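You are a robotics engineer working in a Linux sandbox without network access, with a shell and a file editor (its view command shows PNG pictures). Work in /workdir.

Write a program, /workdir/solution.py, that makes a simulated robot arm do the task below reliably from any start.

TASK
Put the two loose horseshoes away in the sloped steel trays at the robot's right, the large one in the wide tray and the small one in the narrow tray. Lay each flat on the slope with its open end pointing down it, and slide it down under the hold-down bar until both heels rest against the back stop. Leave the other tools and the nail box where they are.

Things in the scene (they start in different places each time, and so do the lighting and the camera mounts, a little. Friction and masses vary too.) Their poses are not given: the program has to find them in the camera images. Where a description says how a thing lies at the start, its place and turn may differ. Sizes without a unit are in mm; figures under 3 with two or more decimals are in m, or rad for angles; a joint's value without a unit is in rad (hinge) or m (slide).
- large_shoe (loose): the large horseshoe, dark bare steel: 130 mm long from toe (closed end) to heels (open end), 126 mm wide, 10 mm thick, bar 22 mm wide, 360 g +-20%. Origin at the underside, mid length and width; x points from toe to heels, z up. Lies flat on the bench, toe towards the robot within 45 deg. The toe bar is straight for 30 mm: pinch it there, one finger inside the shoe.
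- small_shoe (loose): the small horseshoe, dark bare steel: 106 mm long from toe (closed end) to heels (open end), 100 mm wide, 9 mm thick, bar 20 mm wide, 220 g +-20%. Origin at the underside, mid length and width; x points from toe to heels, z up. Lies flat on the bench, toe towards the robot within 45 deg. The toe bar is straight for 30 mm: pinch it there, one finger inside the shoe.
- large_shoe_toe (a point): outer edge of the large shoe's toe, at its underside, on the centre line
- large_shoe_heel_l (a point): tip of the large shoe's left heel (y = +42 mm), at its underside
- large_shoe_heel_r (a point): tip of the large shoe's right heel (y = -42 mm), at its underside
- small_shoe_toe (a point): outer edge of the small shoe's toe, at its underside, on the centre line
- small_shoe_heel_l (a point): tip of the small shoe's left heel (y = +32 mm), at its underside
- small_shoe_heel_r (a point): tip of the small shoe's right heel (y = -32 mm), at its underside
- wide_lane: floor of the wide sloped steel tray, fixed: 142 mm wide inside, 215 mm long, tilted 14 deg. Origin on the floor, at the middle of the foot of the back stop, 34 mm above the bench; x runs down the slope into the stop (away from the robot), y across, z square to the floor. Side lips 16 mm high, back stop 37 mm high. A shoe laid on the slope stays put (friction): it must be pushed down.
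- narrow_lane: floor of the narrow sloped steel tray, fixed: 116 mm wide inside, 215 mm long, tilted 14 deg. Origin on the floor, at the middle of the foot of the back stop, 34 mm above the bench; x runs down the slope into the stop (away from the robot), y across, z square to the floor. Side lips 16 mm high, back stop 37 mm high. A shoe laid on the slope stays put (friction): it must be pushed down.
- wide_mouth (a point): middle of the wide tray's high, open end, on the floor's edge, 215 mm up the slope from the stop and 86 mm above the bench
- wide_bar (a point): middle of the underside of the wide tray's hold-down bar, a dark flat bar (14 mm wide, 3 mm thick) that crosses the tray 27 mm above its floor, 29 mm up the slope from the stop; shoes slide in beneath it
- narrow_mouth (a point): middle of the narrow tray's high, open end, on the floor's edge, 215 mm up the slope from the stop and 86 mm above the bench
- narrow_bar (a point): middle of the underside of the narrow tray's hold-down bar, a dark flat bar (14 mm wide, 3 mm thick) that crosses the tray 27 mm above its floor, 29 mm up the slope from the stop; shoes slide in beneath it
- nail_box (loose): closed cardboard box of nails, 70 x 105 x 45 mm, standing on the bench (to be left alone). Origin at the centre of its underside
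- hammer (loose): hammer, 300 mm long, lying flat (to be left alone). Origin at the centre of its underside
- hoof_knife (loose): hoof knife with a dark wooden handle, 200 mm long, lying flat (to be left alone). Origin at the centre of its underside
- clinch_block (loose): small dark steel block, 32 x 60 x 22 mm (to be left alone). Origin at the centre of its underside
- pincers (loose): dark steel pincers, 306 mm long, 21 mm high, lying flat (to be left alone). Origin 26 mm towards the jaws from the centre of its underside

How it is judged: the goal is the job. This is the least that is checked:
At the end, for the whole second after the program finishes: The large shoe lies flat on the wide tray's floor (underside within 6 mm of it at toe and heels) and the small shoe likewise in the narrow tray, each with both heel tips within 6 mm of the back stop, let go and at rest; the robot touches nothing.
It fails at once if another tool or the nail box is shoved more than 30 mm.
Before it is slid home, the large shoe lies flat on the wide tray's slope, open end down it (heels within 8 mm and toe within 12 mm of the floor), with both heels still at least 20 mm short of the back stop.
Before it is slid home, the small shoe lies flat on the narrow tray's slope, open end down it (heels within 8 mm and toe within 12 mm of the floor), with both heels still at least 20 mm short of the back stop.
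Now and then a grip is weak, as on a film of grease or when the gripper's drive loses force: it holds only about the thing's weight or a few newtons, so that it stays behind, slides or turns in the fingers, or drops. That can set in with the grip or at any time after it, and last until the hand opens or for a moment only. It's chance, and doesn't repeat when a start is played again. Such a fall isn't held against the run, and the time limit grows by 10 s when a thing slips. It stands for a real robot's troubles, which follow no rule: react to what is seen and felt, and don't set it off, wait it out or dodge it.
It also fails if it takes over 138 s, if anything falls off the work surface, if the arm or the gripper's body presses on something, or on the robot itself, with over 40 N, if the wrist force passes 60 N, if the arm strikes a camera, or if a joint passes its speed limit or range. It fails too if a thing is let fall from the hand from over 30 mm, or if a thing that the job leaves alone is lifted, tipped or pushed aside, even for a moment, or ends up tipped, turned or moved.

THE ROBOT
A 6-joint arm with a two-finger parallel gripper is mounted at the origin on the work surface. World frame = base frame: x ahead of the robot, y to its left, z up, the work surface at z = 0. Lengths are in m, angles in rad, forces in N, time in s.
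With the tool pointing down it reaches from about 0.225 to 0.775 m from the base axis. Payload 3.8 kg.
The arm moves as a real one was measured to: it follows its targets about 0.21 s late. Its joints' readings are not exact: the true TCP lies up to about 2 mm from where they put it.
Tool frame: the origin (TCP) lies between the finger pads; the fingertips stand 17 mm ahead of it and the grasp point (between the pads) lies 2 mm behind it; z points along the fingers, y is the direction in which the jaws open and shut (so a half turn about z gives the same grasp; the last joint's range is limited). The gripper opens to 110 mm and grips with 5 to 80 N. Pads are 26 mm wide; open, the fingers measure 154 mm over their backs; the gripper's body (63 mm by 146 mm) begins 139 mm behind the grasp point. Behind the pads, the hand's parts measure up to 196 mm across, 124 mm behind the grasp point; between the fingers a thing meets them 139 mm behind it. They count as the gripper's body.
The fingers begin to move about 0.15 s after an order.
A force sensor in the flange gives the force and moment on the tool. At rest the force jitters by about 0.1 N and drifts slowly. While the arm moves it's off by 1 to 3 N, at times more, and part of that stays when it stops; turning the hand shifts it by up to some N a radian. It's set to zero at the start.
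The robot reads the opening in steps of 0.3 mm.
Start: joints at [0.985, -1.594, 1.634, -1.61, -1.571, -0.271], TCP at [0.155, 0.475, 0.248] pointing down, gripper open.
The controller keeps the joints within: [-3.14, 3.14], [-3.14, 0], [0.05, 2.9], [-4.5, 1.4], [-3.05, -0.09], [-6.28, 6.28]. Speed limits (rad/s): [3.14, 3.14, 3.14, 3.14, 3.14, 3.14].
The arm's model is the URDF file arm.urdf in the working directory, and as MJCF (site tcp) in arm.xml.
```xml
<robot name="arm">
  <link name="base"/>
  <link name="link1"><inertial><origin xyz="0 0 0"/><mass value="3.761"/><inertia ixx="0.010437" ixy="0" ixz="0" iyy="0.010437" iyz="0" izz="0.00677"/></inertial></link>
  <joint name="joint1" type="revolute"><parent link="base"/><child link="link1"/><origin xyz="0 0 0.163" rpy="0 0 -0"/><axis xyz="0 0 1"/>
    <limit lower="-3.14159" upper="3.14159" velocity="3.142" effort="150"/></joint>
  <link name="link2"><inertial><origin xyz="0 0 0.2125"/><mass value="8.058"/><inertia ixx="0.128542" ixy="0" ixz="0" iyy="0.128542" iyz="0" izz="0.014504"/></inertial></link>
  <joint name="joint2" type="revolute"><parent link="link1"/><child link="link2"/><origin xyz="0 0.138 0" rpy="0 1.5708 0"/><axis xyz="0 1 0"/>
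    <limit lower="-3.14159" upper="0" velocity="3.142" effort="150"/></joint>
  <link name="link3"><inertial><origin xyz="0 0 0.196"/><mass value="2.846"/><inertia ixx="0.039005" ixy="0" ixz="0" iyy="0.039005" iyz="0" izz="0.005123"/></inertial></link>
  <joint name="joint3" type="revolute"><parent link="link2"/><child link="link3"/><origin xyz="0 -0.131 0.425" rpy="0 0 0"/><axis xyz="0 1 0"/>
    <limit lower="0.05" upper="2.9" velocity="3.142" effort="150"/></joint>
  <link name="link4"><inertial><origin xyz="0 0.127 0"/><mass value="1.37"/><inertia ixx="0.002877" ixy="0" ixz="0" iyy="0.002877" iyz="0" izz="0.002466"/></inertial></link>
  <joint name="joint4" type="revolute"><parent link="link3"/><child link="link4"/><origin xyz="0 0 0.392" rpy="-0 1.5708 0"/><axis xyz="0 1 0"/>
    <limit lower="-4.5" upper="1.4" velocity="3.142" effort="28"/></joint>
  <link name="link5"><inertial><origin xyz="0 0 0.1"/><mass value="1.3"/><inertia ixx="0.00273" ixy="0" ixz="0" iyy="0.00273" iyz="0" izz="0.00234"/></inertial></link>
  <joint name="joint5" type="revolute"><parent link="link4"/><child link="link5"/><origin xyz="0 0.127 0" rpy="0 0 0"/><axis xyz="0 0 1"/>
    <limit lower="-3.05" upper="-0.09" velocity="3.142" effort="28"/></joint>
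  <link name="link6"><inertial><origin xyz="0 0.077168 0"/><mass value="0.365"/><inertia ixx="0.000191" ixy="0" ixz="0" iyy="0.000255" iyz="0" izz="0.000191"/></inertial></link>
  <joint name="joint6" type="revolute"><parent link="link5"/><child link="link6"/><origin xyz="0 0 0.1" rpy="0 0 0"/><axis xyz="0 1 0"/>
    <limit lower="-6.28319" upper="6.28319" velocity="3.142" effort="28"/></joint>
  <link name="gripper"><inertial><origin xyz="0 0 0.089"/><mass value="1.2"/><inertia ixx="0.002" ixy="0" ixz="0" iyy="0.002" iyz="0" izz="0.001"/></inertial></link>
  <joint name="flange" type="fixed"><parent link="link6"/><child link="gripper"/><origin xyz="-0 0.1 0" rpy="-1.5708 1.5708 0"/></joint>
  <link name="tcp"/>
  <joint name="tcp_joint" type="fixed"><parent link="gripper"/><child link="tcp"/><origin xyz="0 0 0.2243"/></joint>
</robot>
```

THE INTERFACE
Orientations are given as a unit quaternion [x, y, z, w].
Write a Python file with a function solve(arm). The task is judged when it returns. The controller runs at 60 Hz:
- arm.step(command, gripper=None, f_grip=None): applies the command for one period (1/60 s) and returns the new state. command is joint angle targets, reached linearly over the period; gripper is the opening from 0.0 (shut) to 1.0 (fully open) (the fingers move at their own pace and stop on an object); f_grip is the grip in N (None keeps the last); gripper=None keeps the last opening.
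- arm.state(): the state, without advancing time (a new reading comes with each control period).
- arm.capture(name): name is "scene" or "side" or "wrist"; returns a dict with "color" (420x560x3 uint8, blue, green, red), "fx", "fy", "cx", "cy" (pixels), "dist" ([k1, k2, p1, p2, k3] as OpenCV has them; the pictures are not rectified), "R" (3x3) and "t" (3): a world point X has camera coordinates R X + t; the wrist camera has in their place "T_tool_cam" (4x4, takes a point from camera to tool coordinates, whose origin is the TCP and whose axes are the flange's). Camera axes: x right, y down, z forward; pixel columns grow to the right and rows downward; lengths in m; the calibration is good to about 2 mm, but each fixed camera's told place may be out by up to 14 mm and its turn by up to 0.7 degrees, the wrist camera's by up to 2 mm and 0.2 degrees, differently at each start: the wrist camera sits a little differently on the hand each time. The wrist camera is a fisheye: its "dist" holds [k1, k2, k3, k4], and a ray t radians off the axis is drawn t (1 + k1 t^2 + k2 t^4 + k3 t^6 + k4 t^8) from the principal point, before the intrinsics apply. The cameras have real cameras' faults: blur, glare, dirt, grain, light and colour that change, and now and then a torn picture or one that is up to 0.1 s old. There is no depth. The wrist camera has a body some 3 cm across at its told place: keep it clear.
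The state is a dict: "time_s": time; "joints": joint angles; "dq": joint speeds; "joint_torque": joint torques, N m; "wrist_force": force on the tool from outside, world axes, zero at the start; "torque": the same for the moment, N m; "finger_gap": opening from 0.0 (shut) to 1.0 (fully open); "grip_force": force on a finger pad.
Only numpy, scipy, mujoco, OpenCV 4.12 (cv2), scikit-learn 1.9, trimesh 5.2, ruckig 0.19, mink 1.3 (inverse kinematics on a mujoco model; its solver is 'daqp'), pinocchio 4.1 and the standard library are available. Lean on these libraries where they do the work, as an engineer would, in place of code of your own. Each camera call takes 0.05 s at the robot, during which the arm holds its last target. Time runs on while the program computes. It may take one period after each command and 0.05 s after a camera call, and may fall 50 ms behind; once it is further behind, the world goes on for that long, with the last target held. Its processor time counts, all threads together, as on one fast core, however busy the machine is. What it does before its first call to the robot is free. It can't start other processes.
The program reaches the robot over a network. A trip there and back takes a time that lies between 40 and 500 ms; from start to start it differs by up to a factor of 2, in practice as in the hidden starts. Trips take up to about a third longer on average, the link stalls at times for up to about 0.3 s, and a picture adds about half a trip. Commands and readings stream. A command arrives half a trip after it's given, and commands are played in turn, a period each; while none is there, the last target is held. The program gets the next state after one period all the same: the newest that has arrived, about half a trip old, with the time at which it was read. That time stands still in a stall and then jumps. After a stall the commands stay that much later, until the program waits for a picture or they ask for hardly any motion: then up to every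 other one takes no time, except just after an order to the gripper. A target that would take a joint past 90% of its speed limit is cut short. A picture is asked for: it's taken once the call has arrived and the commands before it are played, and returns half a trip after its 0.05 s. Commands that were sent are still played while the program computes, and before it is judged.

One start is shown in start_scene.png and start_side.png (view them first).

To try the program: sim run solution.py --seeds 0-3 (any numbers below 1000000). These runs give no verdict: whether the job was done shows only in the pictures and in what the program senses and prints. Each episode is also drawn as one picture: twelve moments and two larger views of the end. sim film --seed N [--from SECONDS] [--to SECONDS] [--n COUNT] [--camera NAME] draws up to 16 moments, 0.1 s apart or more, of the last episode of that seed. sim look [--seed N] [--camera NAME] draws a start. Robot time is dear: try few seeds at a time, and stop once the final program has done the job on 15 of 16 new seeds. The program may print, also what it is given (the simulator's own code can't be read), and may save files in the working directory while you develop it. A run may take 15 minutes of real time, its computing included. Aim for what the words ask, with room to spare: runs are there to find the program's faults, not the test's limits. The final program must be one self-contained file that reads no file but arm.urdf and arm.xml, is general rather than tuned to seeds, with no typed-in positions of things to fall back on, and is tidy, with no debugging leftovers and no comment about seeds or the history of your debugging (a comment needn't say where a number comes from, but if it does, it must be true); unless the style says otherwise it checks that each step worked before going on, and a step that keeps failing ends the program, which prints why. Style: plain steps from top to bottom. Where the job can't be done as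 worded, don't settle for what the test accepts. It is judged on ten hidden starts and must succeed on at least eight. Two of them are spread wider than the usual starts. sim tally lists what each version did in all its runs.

View /workdir/start_scene.png

View /workdir/start_side.png

```bash
cd /workdir; ls -la; cat arm.xml; sim --help; nproc; free -g
```

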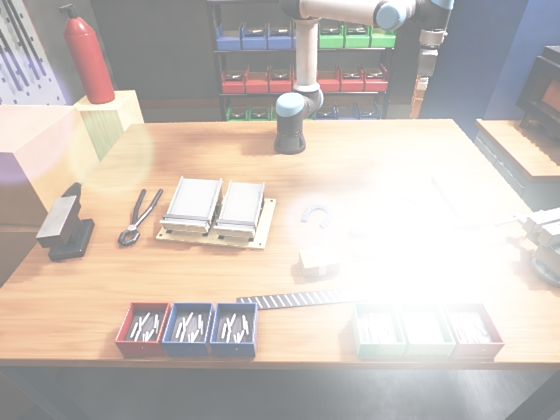

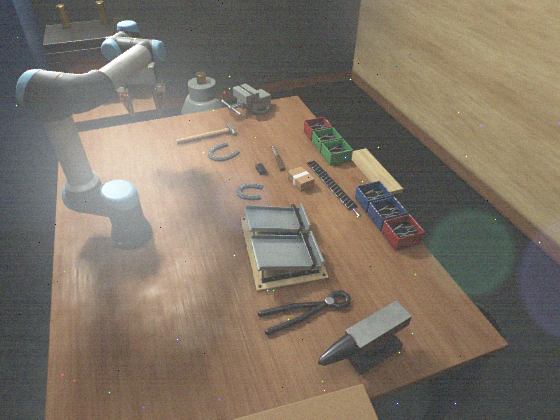

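```text
total 660
drwxr-xr-x  3 agent agent   4096 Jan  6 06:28 .
drwxr-xr-x 23 root  root    4096 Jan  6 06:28 ..
-rw-r--r--  1 agent agent   2853 Jan  1  1970 arm.urdf
-rw-r--r--  1 agent agent   1907 Jan  1  1970 arm.xml
drwxr-xr-x  2 agent agent   4096 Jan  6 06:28 pics
-rw-r--r--  1 agent agent 214280 Jan  1  1970 start_scene.png
-rw-r--r--  1 agent agent 434747 Jan  1  1970 start_side.png
<mujoco model="arm">
  <compiler angle="radian" eulerseq="XYZ"/>
  <worldbody>
    <body name="link1" pos="0 0 0.163" euler="0 0 -0">
      <joint name="joint1" axis="0 0 1" range="-3.14159 3.14159" armature="2.93"/>
      <inertial pos="0 0 0" mass="3.761" fullinertia="0.010437 0.010437 0.00677 0 0 0"/>
      <body name="link2" pos="0 0.138 0" euler="0 1.5708 0">
        <joint name="joint2" axis="0 1 0" range="-3.14159 0" armature="2.94"/>
        <inertial pos="0 0 0.2125" mass="8.058" fullinertia="0.128542 0.128542 0.014504 0 0 0"/>
        <body name="link3" pos="0 -0.131 0.425" euler="0 0 0">
          <joint name="joint3" axis="0 1 0" range="0.05 2.9" armature="2.6"/>
          <inertial pos="0 0 0.196" mass="2.846" fullinertia="0.039005 0.039005 0.005123 0 0 0"/>
          <body name="link4" pos="0 0 0.392" euler="-0 1.5708 0">
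            <joint name="joint4" axis="0 1 0" range="-4.5 1.4" armature="0.307"/>
            <inertial pos="0 0.127 0" mass="1.37" fullinertia="0.002877 0.002877 0.002466 0 0 0"/>
            <body name="link5" pos="0 0.127 0" euler="0 0 0">
              <joint name="joint5" axis="0 0 1" range="-3.05 -0.09" armature="0.302"/>
              <inertial pos="0 0 0.1" mass="1.3" fullinertia="0.00273 0.00273 0.00234 0 0 0"/>
              <body name="link6" pos="0 0 0.1" euler="0 0 0">
                <joint name="joint6" axis="0 1 0" range="-6.28319 6.28319" armature="0.292"/>
                <inertial pos="0 0.077168 0" mass="0.365" fullinertia="0.000191 0.000255 0.000191 0 0 0"/>
                <body name="gripper" pos="-0 0.1 0" euler="-1.5708 1.5708 0">
                  <inertial pos="0 0 0.089" mass="1.2" diaginertia="0.002 0.002 0.001"/>
                  <site name="tcp" pos="0 0 0.2243"/>
                </body>
              </body>
            </body>
          </body>
        </body>
      </body>
    </body>
  </worldbody>
</mujoco>usage: sim [-h] {run,look,film,tally} ...

positional arguments:
  {run,look,film,tally}

options:
  -h, --help            show this help message and exit
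4
               total        used        free      shared  buff/cache   available
Mem:               7           0           6           0           0           7
Swap:              0           0           0
```

```bash
cd /workdir; sim run --help; sim look --help; sim film --help; sim tally; ls pics; for s in 1 2 3; do sim look --seed $s; done; sim look --seed 1 --camera wrist; ls pics
```

```text
usage: sim run [-h] [--seeds SEEDS] [--film] program

positional arguments:
  program

options:
  -h, --help     show this help message and exit
  --seeds SEEDS
  --film
usage: sim look [-h] [--seed SEED] [--camera CAMERA]

options:
  -h, --help       show this help message and exit
  --seed SEED
  --camera CAMERA
usage: sim film [-h] [--seed SEED] [--from START] [--to STOP] [--n N]
                [--camera CAMERA]

options:
  -h, --help       show this help message and exit
  --seed SEED
  --from START
  --to STOP
  --n N
  --camera CAMERA
no runs yet
picture: /workdir/pics/look_1.png
picture: /workdir/pics/look_2.png
picture: /workdir/pics/look_3.png
picture: /workdir/pics/look_4.png
look_1.png
look_2.png
look_3.png
look_4.png
```

View /workdir/pics/look_1.png

View /workdir/pics/look_2.png

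View /workdir/pics/look_3.png

View /workdir/pics/look_4.png

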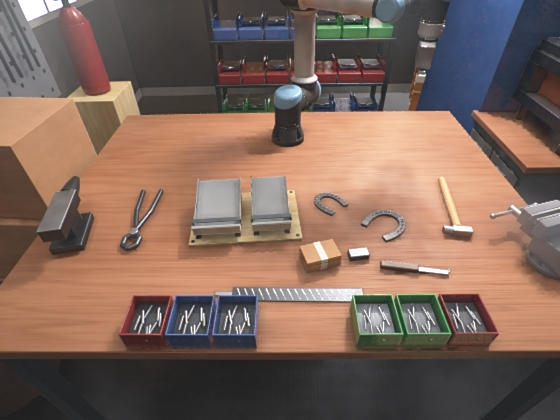

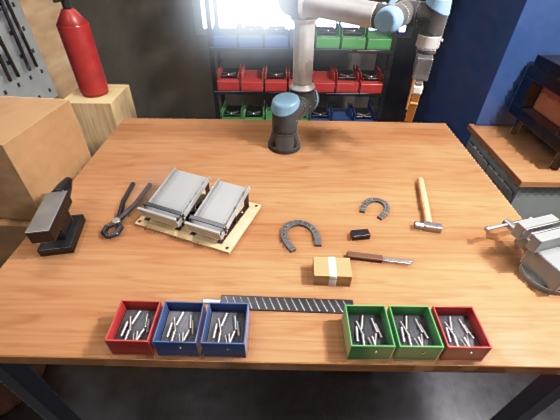

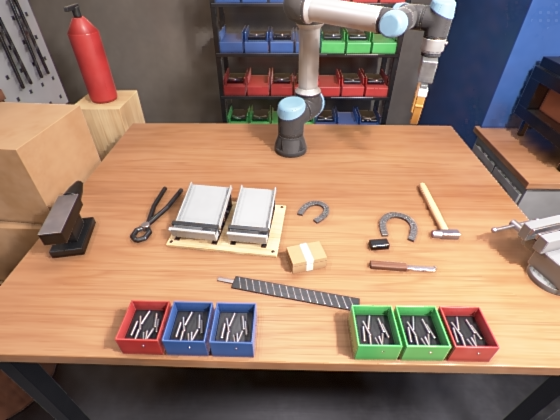

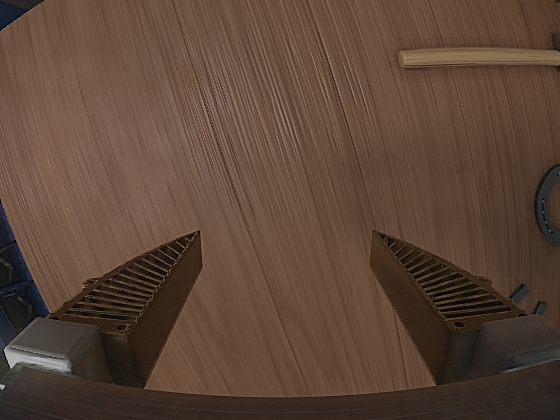

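```bash
mkdir -p /workdir/dev /workdir/data; cd /workdir; cat > dev/survey.py <<'EOF'
import numpy as np, mujoco, pickle, time, os
from scipy.spatial.transform import Rotation as Rot
M=mujoco.MjModel.from_xml_path('arm.xml'); D=mujoco.MjData(M)
def fk(q):
    D.qpos[:]=q; mujoco.mj_kinematics(M,D); mujoco.mj_comPos(M,D)
    T=np.eye(4); T[:3,:3]=D.site_xmat[0].reshape(3,3); T[:3,3]=D.site_xpos[0]; return T
def ik(T,q):
    q=np.array(q,float)
    for i in range(50):
        C=fk(q); e=np.r_[T[:3,3]-C[:3,3],Rot.from_matrix(T[:3,:3]@C[:3,:3].T).as_rotvec()]
        if np.linalg.norm(e)<1e-6: break
        J=np.zeros((6,6)); mujoco.mj_jacSite(M,D,J[:3],J[3:],0)
        d=np.linalg.solve(J.T@J+1e-6*np.eye(6),J.T@e); q+=d*min(1,0.3/np.abs(d).max())
    return q
def solve(arm):
    s=arm.state(); q=np.array(s['joints']); T0=fk(q); print(T0, s)
    log=[]; shots=[]
    def step(q,**k):
        s=arm.step(q,**k); log.append((q.copy(),s)); return s
    def cap(n):
        t=arm.state()['time_s']; c=arm.capture(n); c=dict(c); c['name']=n; c['q']=np.array(arm.state()['joints']); c['T']=fk(c['q']); c['gap']=arm.state()['finger_gap']; shots.append(c); print(n,t,arm.state()['time_s'])
    for n in ('scene','side','wrist'): cap(n); print({k:v for k,v in shots[-1].items() if k!='color'})
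    R=T0[:3,:3]; sg=np.sign(R[0,1]); y=np.array([sg,0,0.]); z=np.array([0,0,-1.]); R=np.c_[np.cross(y,z),y,z]
    for p,g in [((.45,.22,.22),1),((.45,0,.22),1),((.45,-.2,.25),1),((.45,-.33,.25),.4),((.45,-.2,.16),0),((.45,-.35,.16),1)]:
        T=np.eye(4); T[:3,:3]=R; T[:3,3]=p; q1=ik(T,q); n=int(60*max(1,np.abs(q1-q).max()*2))
        for i in range(1,n+1):
            u=i/n; step(q+(q1-q)*(10*u**3-15*u**4+6*u**5),gripper=g)
        q=q1
        for i in range(50): step(q)
        cap('wrist')
    cap('scene'); cap('side')
    k=len(os.listdir('data')); pickle.dump((shots,log),open(f'data/s_{k}_{int(time.time()*1000)%100000}.pkl','wb'))
EOF
time sim run dev/survey.py --seeds 0-1; ls data pics
```

```text
seed 0: ran (20.44 s)
  peaks (forces smoothed over 0.04 s; joint_speed as a share of its limit): {'wrist_N': 1.62, 'joint_speed': 0.29}
  printed:
    [[-3.09611092e-01 -9.50863277e-01 -9.10166088e-06  1.54799921e-01]
     [-9.50863277e-01  3.09611092e-01 -1.39518545e-05  4.75422590e-01]
     [ 1.60842813e-05  4.33478618e-06 -1.00000000e+00  2.48098026e-01]
     [ 0.00000000e+00  0.00000000e+00  0.00000000e+00  1.00000000e+00]] {'time_s': 0.0, 'joints': array([ 0.984696, -1.594308,  1.633812, -1.610292, -1.5708  , -0.27132 ]), 'dq': array([ 1.46867010e-04, -1.09183965e-04, -8.51230228e-04, -6.91559085e-05,
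           -5.22661026e-04, -7.63620115e-05]), 'joint_torque': array([ 5.57326950e-03, -2.34086786e+01, -2.45646037e+01, -2.81675562e+00,
           -8.74010310e-03,  2.96309617e-03]), 'wrist_force': array([0., 0., 0.]), 'torque': array([-3.60222632e-05, -5.06844752e-04,  3.06595662e-04]), 'grip_force': 0.0, 'finger_gap': 1.0005067873303168}
    scene 0.0 0.4417
    {'fx': 343.5075, 'fy': 343.02625, 'cx': 278.00375, 'cy': 209.66625, 'dist': array([-0.05533,  0.06123, -0.00026,  0.00124, -0.02078]), 'R': array([[ 0.00506252,  0.99991461,  0.01204755],
           [ 0.63404101,  0.00610675, -0.77327531],
           [-0.77328285,  0.01155336, -0.63395595]]), 't': array([ 0.03116496, -0.28661626,  1.61020646]), 'name': 'scene', 'q': array([ 0.984708, -1.594296,  1.6338  , -1.610292, -1.570812, -0.271296]), 'T': array([[-3.09622502e-01, -9.50859562e-01,  8.95861260e-07,
             1.54800278e-01],
           [-9.50859562e-01,  3.09622502e-01, -2.05891568e-05,
             4.75426543e-01],
           [ 1.93000178e-05, -7.22670449e-06, -1.00000000e+00,
             2.48098146e-01],
           [ 0.00000000e+00,  0.00000000e+00,  0.00000000e+00,
             1.00000000e+00]]), 'gap': 1.0005067873303168}
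    side 0.4417 1.0667
    {'fx': 428.39124999999996, 'fy': 428.39124999999996, 'cx': 276.79625000000004, 'cy': 189.97875, 'dist': array([0., 0., 0., 0., 0.]), 'R': array([[ 0.9415051 , -0.33651845, -0.01798577],
           [-0.22877811, -0.59906027, -0.76732481],
           [ 0.24744439,  0.72655498, -0.64100635]]), 't': array([-0.53122979,  0.16489357,  1.64103128]), 'name': 'side', 'q': array([ 0.984696, -1.594296,  1.6338  , -1.610292, -1.5708  , -0.271296]), 'T': array([[-3.09633913e-01, -9.50855846e-01, -9.10163359e-06,
             1.54802741e-01],
           [-9.50855846e-01,  3.09633913e-01, -1.39517707e-05,
             4.75426838e-01],
           [ 1.60842972e-05,  4.33440016e-06, -1.00000000e+00,
             2.48098146e-01],
           [ 0.00000000e+00,  0.00000000e+00,  0.00000000e+00,
             1.00000000e+00]]), 'gap': 1.0005067873303168}
    wrist 1.0667 1.7167
    {'fx': 366.8875, 'fy': 366.625, 'cx': 279.5, 'cy': 209.5, 'dist': array([-0.012,  0.   ,  0.   ,  0.   ]), 'T_tool_cam': array([[-4.62756139e-04,  9.70644193e-01,  2.40519512e-01,
            -8.14279021e-02],
           [-9.99999676e-01, -2.90658896e-04, -7.50997780e-04,
             6.12778414e-03],
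           [-6.59042499e-04, -2.40519781e-01,  9.70644013e-01,
            -2.03458368e-01],
           [ 0.00000000e+00,  0.00000000e+00,  0.00000000e+00,
             1.00000000e+00]]), 'name': 'wrist', 'q': array([ 0.984708, -1.594308,  1.633788, -1.610292, -1.5708  , -0.271284]), 'T': array([[-3.09633913e-01, -9.50855846e-01,  4.17310123e-06,
             1.54798727e-01],
           [-9.50855846e-01,  3.09633913e-01,  6.04281684e-06,
             4.75431242e-01],
           [-7.03798138e-06, -2.09695668e-06, -1.00000000e+00,
             2.48109826e-01],
           [ 0.00000000e+00,  0.00000000e+00,  0.00000000e+00,
             1.00000000e+00]]), 'gap': 1.0005067873303168}
    wrist 4.7917 5.45
    wrist 7.2833 7.9083
    wrist 9.725 10.35
    wrist 12.1917 12.825
    wrist 14.6333 15.275
    wrist 17.1083 17.7333
    scene 17.7333 18.35
    side 18.35 18.9583
seed 1: ran (20.64 s)
  peaks (forces smoothed over 0.04 s; joint_speed as a share of its limit): {'wrist_N': 1.66, 'joint_speed': 0.29}
  printed:
    [[-3.09633913e-01 -9.50855846e-01 -2.46423675e-06  1.54804894e-01]
     [-9.50855846e-01  3.09633913e-01 -3.95452293e-06  4.75430080e-01]
     [ 4.52319251e-06  1.11867951e-06 -1.00000000e+00  2.48099346e-01]
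     [ 0.00000000e+00  0.00000000e+00  0.00000000e+00  1.00000000e+00]] {'time_s': 0.0, 'joints': array([ 0.984696, -1.594296,  1.6338  , -1.610304, -1.5708  , -0.271296]), 'dq': array([-0.00033672,  0.00023171, -0.00074809,  0.00019278,  0.00082301,
            0.00053381]), 'joint_torque': array([ 7.16099081e-03, -2.34182795e+01, -2.45609799e+01, -2.81566830e+00,
           -6.49428686e-04,  6.85257913e-03]), 'wrist_force': array([0., 0., 0.]), 'torque': array([0.00587462, 0.00391619, 0.00221362]), 'grip_force': 0.0, 'finger_gap': 1.0005067873303168}
    scene 0.0 0.4167
    {'fx': 343.5075, 'fy': 343.02625, 'cx': 278.00375, 'cy': 209.66625, 'dist': array([-0.05533,  0.06123, -0.00026,  0.00124, -0.02078]), 'R': array([[-0.00787995,  0.9999016 , -0.01160558],
           [ 0.66163297, -0.0034888 , -0.74981974],
           [-0.74978645, -0.01358718, -0.66154037]]), 't': array([ 0.04525942, -0.34231835,  1.58375728]), 'name': 'scene', 'q': array([ 0.98472 , -1.594296,  1.633812, -1.610292, -1.5708  , -0.271296]), 'T': array([[-3.09611092e-01, -9.50863277e-01, -1.57384556e-05,
             1.54789076e-01],
           [-9.50863277e-01,  3.09611092e-01, -2.39493962e-05,
             4.75427156e-01],
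           [ 2.76454018e-05,  7.55012080e-06, -1.00000000e+00,
             2.48092245e-01],
           [ 0.00000000e+00,  0.00000000e+00,  0.00000000e+00,
             1.00000000e+00]]), 'gap': 1.0005067873303168}
    side 0.4167 1.1167
    {'fx': 428.39124999999996, 'fy': 428.39124999999996, 'cx': 276.79625000000004, 'cy': 189.97875, 'dist': array([0., 0., 0., 0., 0.]), 'R': array([[ 0.94979516, -0.31276167, -0.00832347],
           [-0.20593384, -0.60490954, -0.76920459],
           [ 0.23554277,  0.73230089, -0.63894837]]), 't': array([-0.53034327,  0.15554844,  1.64400367]), 'name': 'side', 'q': array([ 0.984708, -1.594296,  1.6338  , -1.610304, -1.5708  , -0.271296]), 'T': array([[-3.09622502e-01, -9.50859562e-01, -2.46418929e-06,
             1.54799189e-01],
           [-9.50859562e-01,  3.09622502e-01, -3.95455250e-06,
             4.75431938e-01],
           [ 4.52319251e-06,  1.11867951e-06, -1.00000000e+00,
             2.48099346e-01],
           [ 0.00000000e+00,  0.00000000e+00,  0.00000000e+00,
             1.00000000e+00]]), 'gap': 1.0005067873303168}
    wrist 1.1167 1.7583
    {'fx': 366.8875, 'fy': 366.625, 'cx': 279.5, 'cy': 209.5, 'dist': array([-0.012,  0.   ,  0.   ,  0.   ]), 'T_tool_cam': array([[-4.62756139e-04,  9.70644193e-01,  2.40519512e-01,
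            -8.14280659e-02],
           [-9.99999676e-01, -2.90658896e-04, -7.50997780e-04,
             6.12948861e-03],
           [-6.59042499e-04, -2.40519781e-01,  9.70644013e-01,
            -2.03459930e-01],
           [ 0.00000000e+00,  0.00000000e+00,  0.00000000e+00,
             1.00000000e+00]]), 'name': 'wrist', 'q': array([ 0.984696, -1.594296,  1.633812, -1.610316, -1.5708  , -0.271296]), 'T': array([[-3.09633913e-01, -9.50855846e-01, -2.46423675e-06,
             1.54804791e-01],
           [-9.50855846e-01,  3.09633913e-01, -3.95452293e-06,
             4.75429925e-01],
           [ 4.52319251e-06,  1.11867951e-06, -1.00000000e+00,
             2.48094645e-01],
           [ 0.00000000e+00,  0.00000000e+00,  0.00000000e+00,
             1.00000000e+00]]), 'gap': 1.0005067873303168}
    wrist 4.8083 5.45
    wrist 7.275 7.9167
    wrist 9.7417 10.3833
    wrist 12.2167 12.875
    wrist 14.7 15.35
    wrist 17.1917 17.85
    scene 17.85 18.4833
    side 18.4833 19.15
seed 0 drawn, picture: /workdir/pics/film_2_0.png
seed 1 drawn, picture: /workdir/pics/film_2_1.png
2 run
data:
s_0_99291.pkl
s_1_256.pkl

pics:
film_2_0.png
film_2_1.png
look_1.png
look_2.png
look_3.png
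look_4.png

real	1m0.639s
user	0m0.075s
sys	0m0.022s
```

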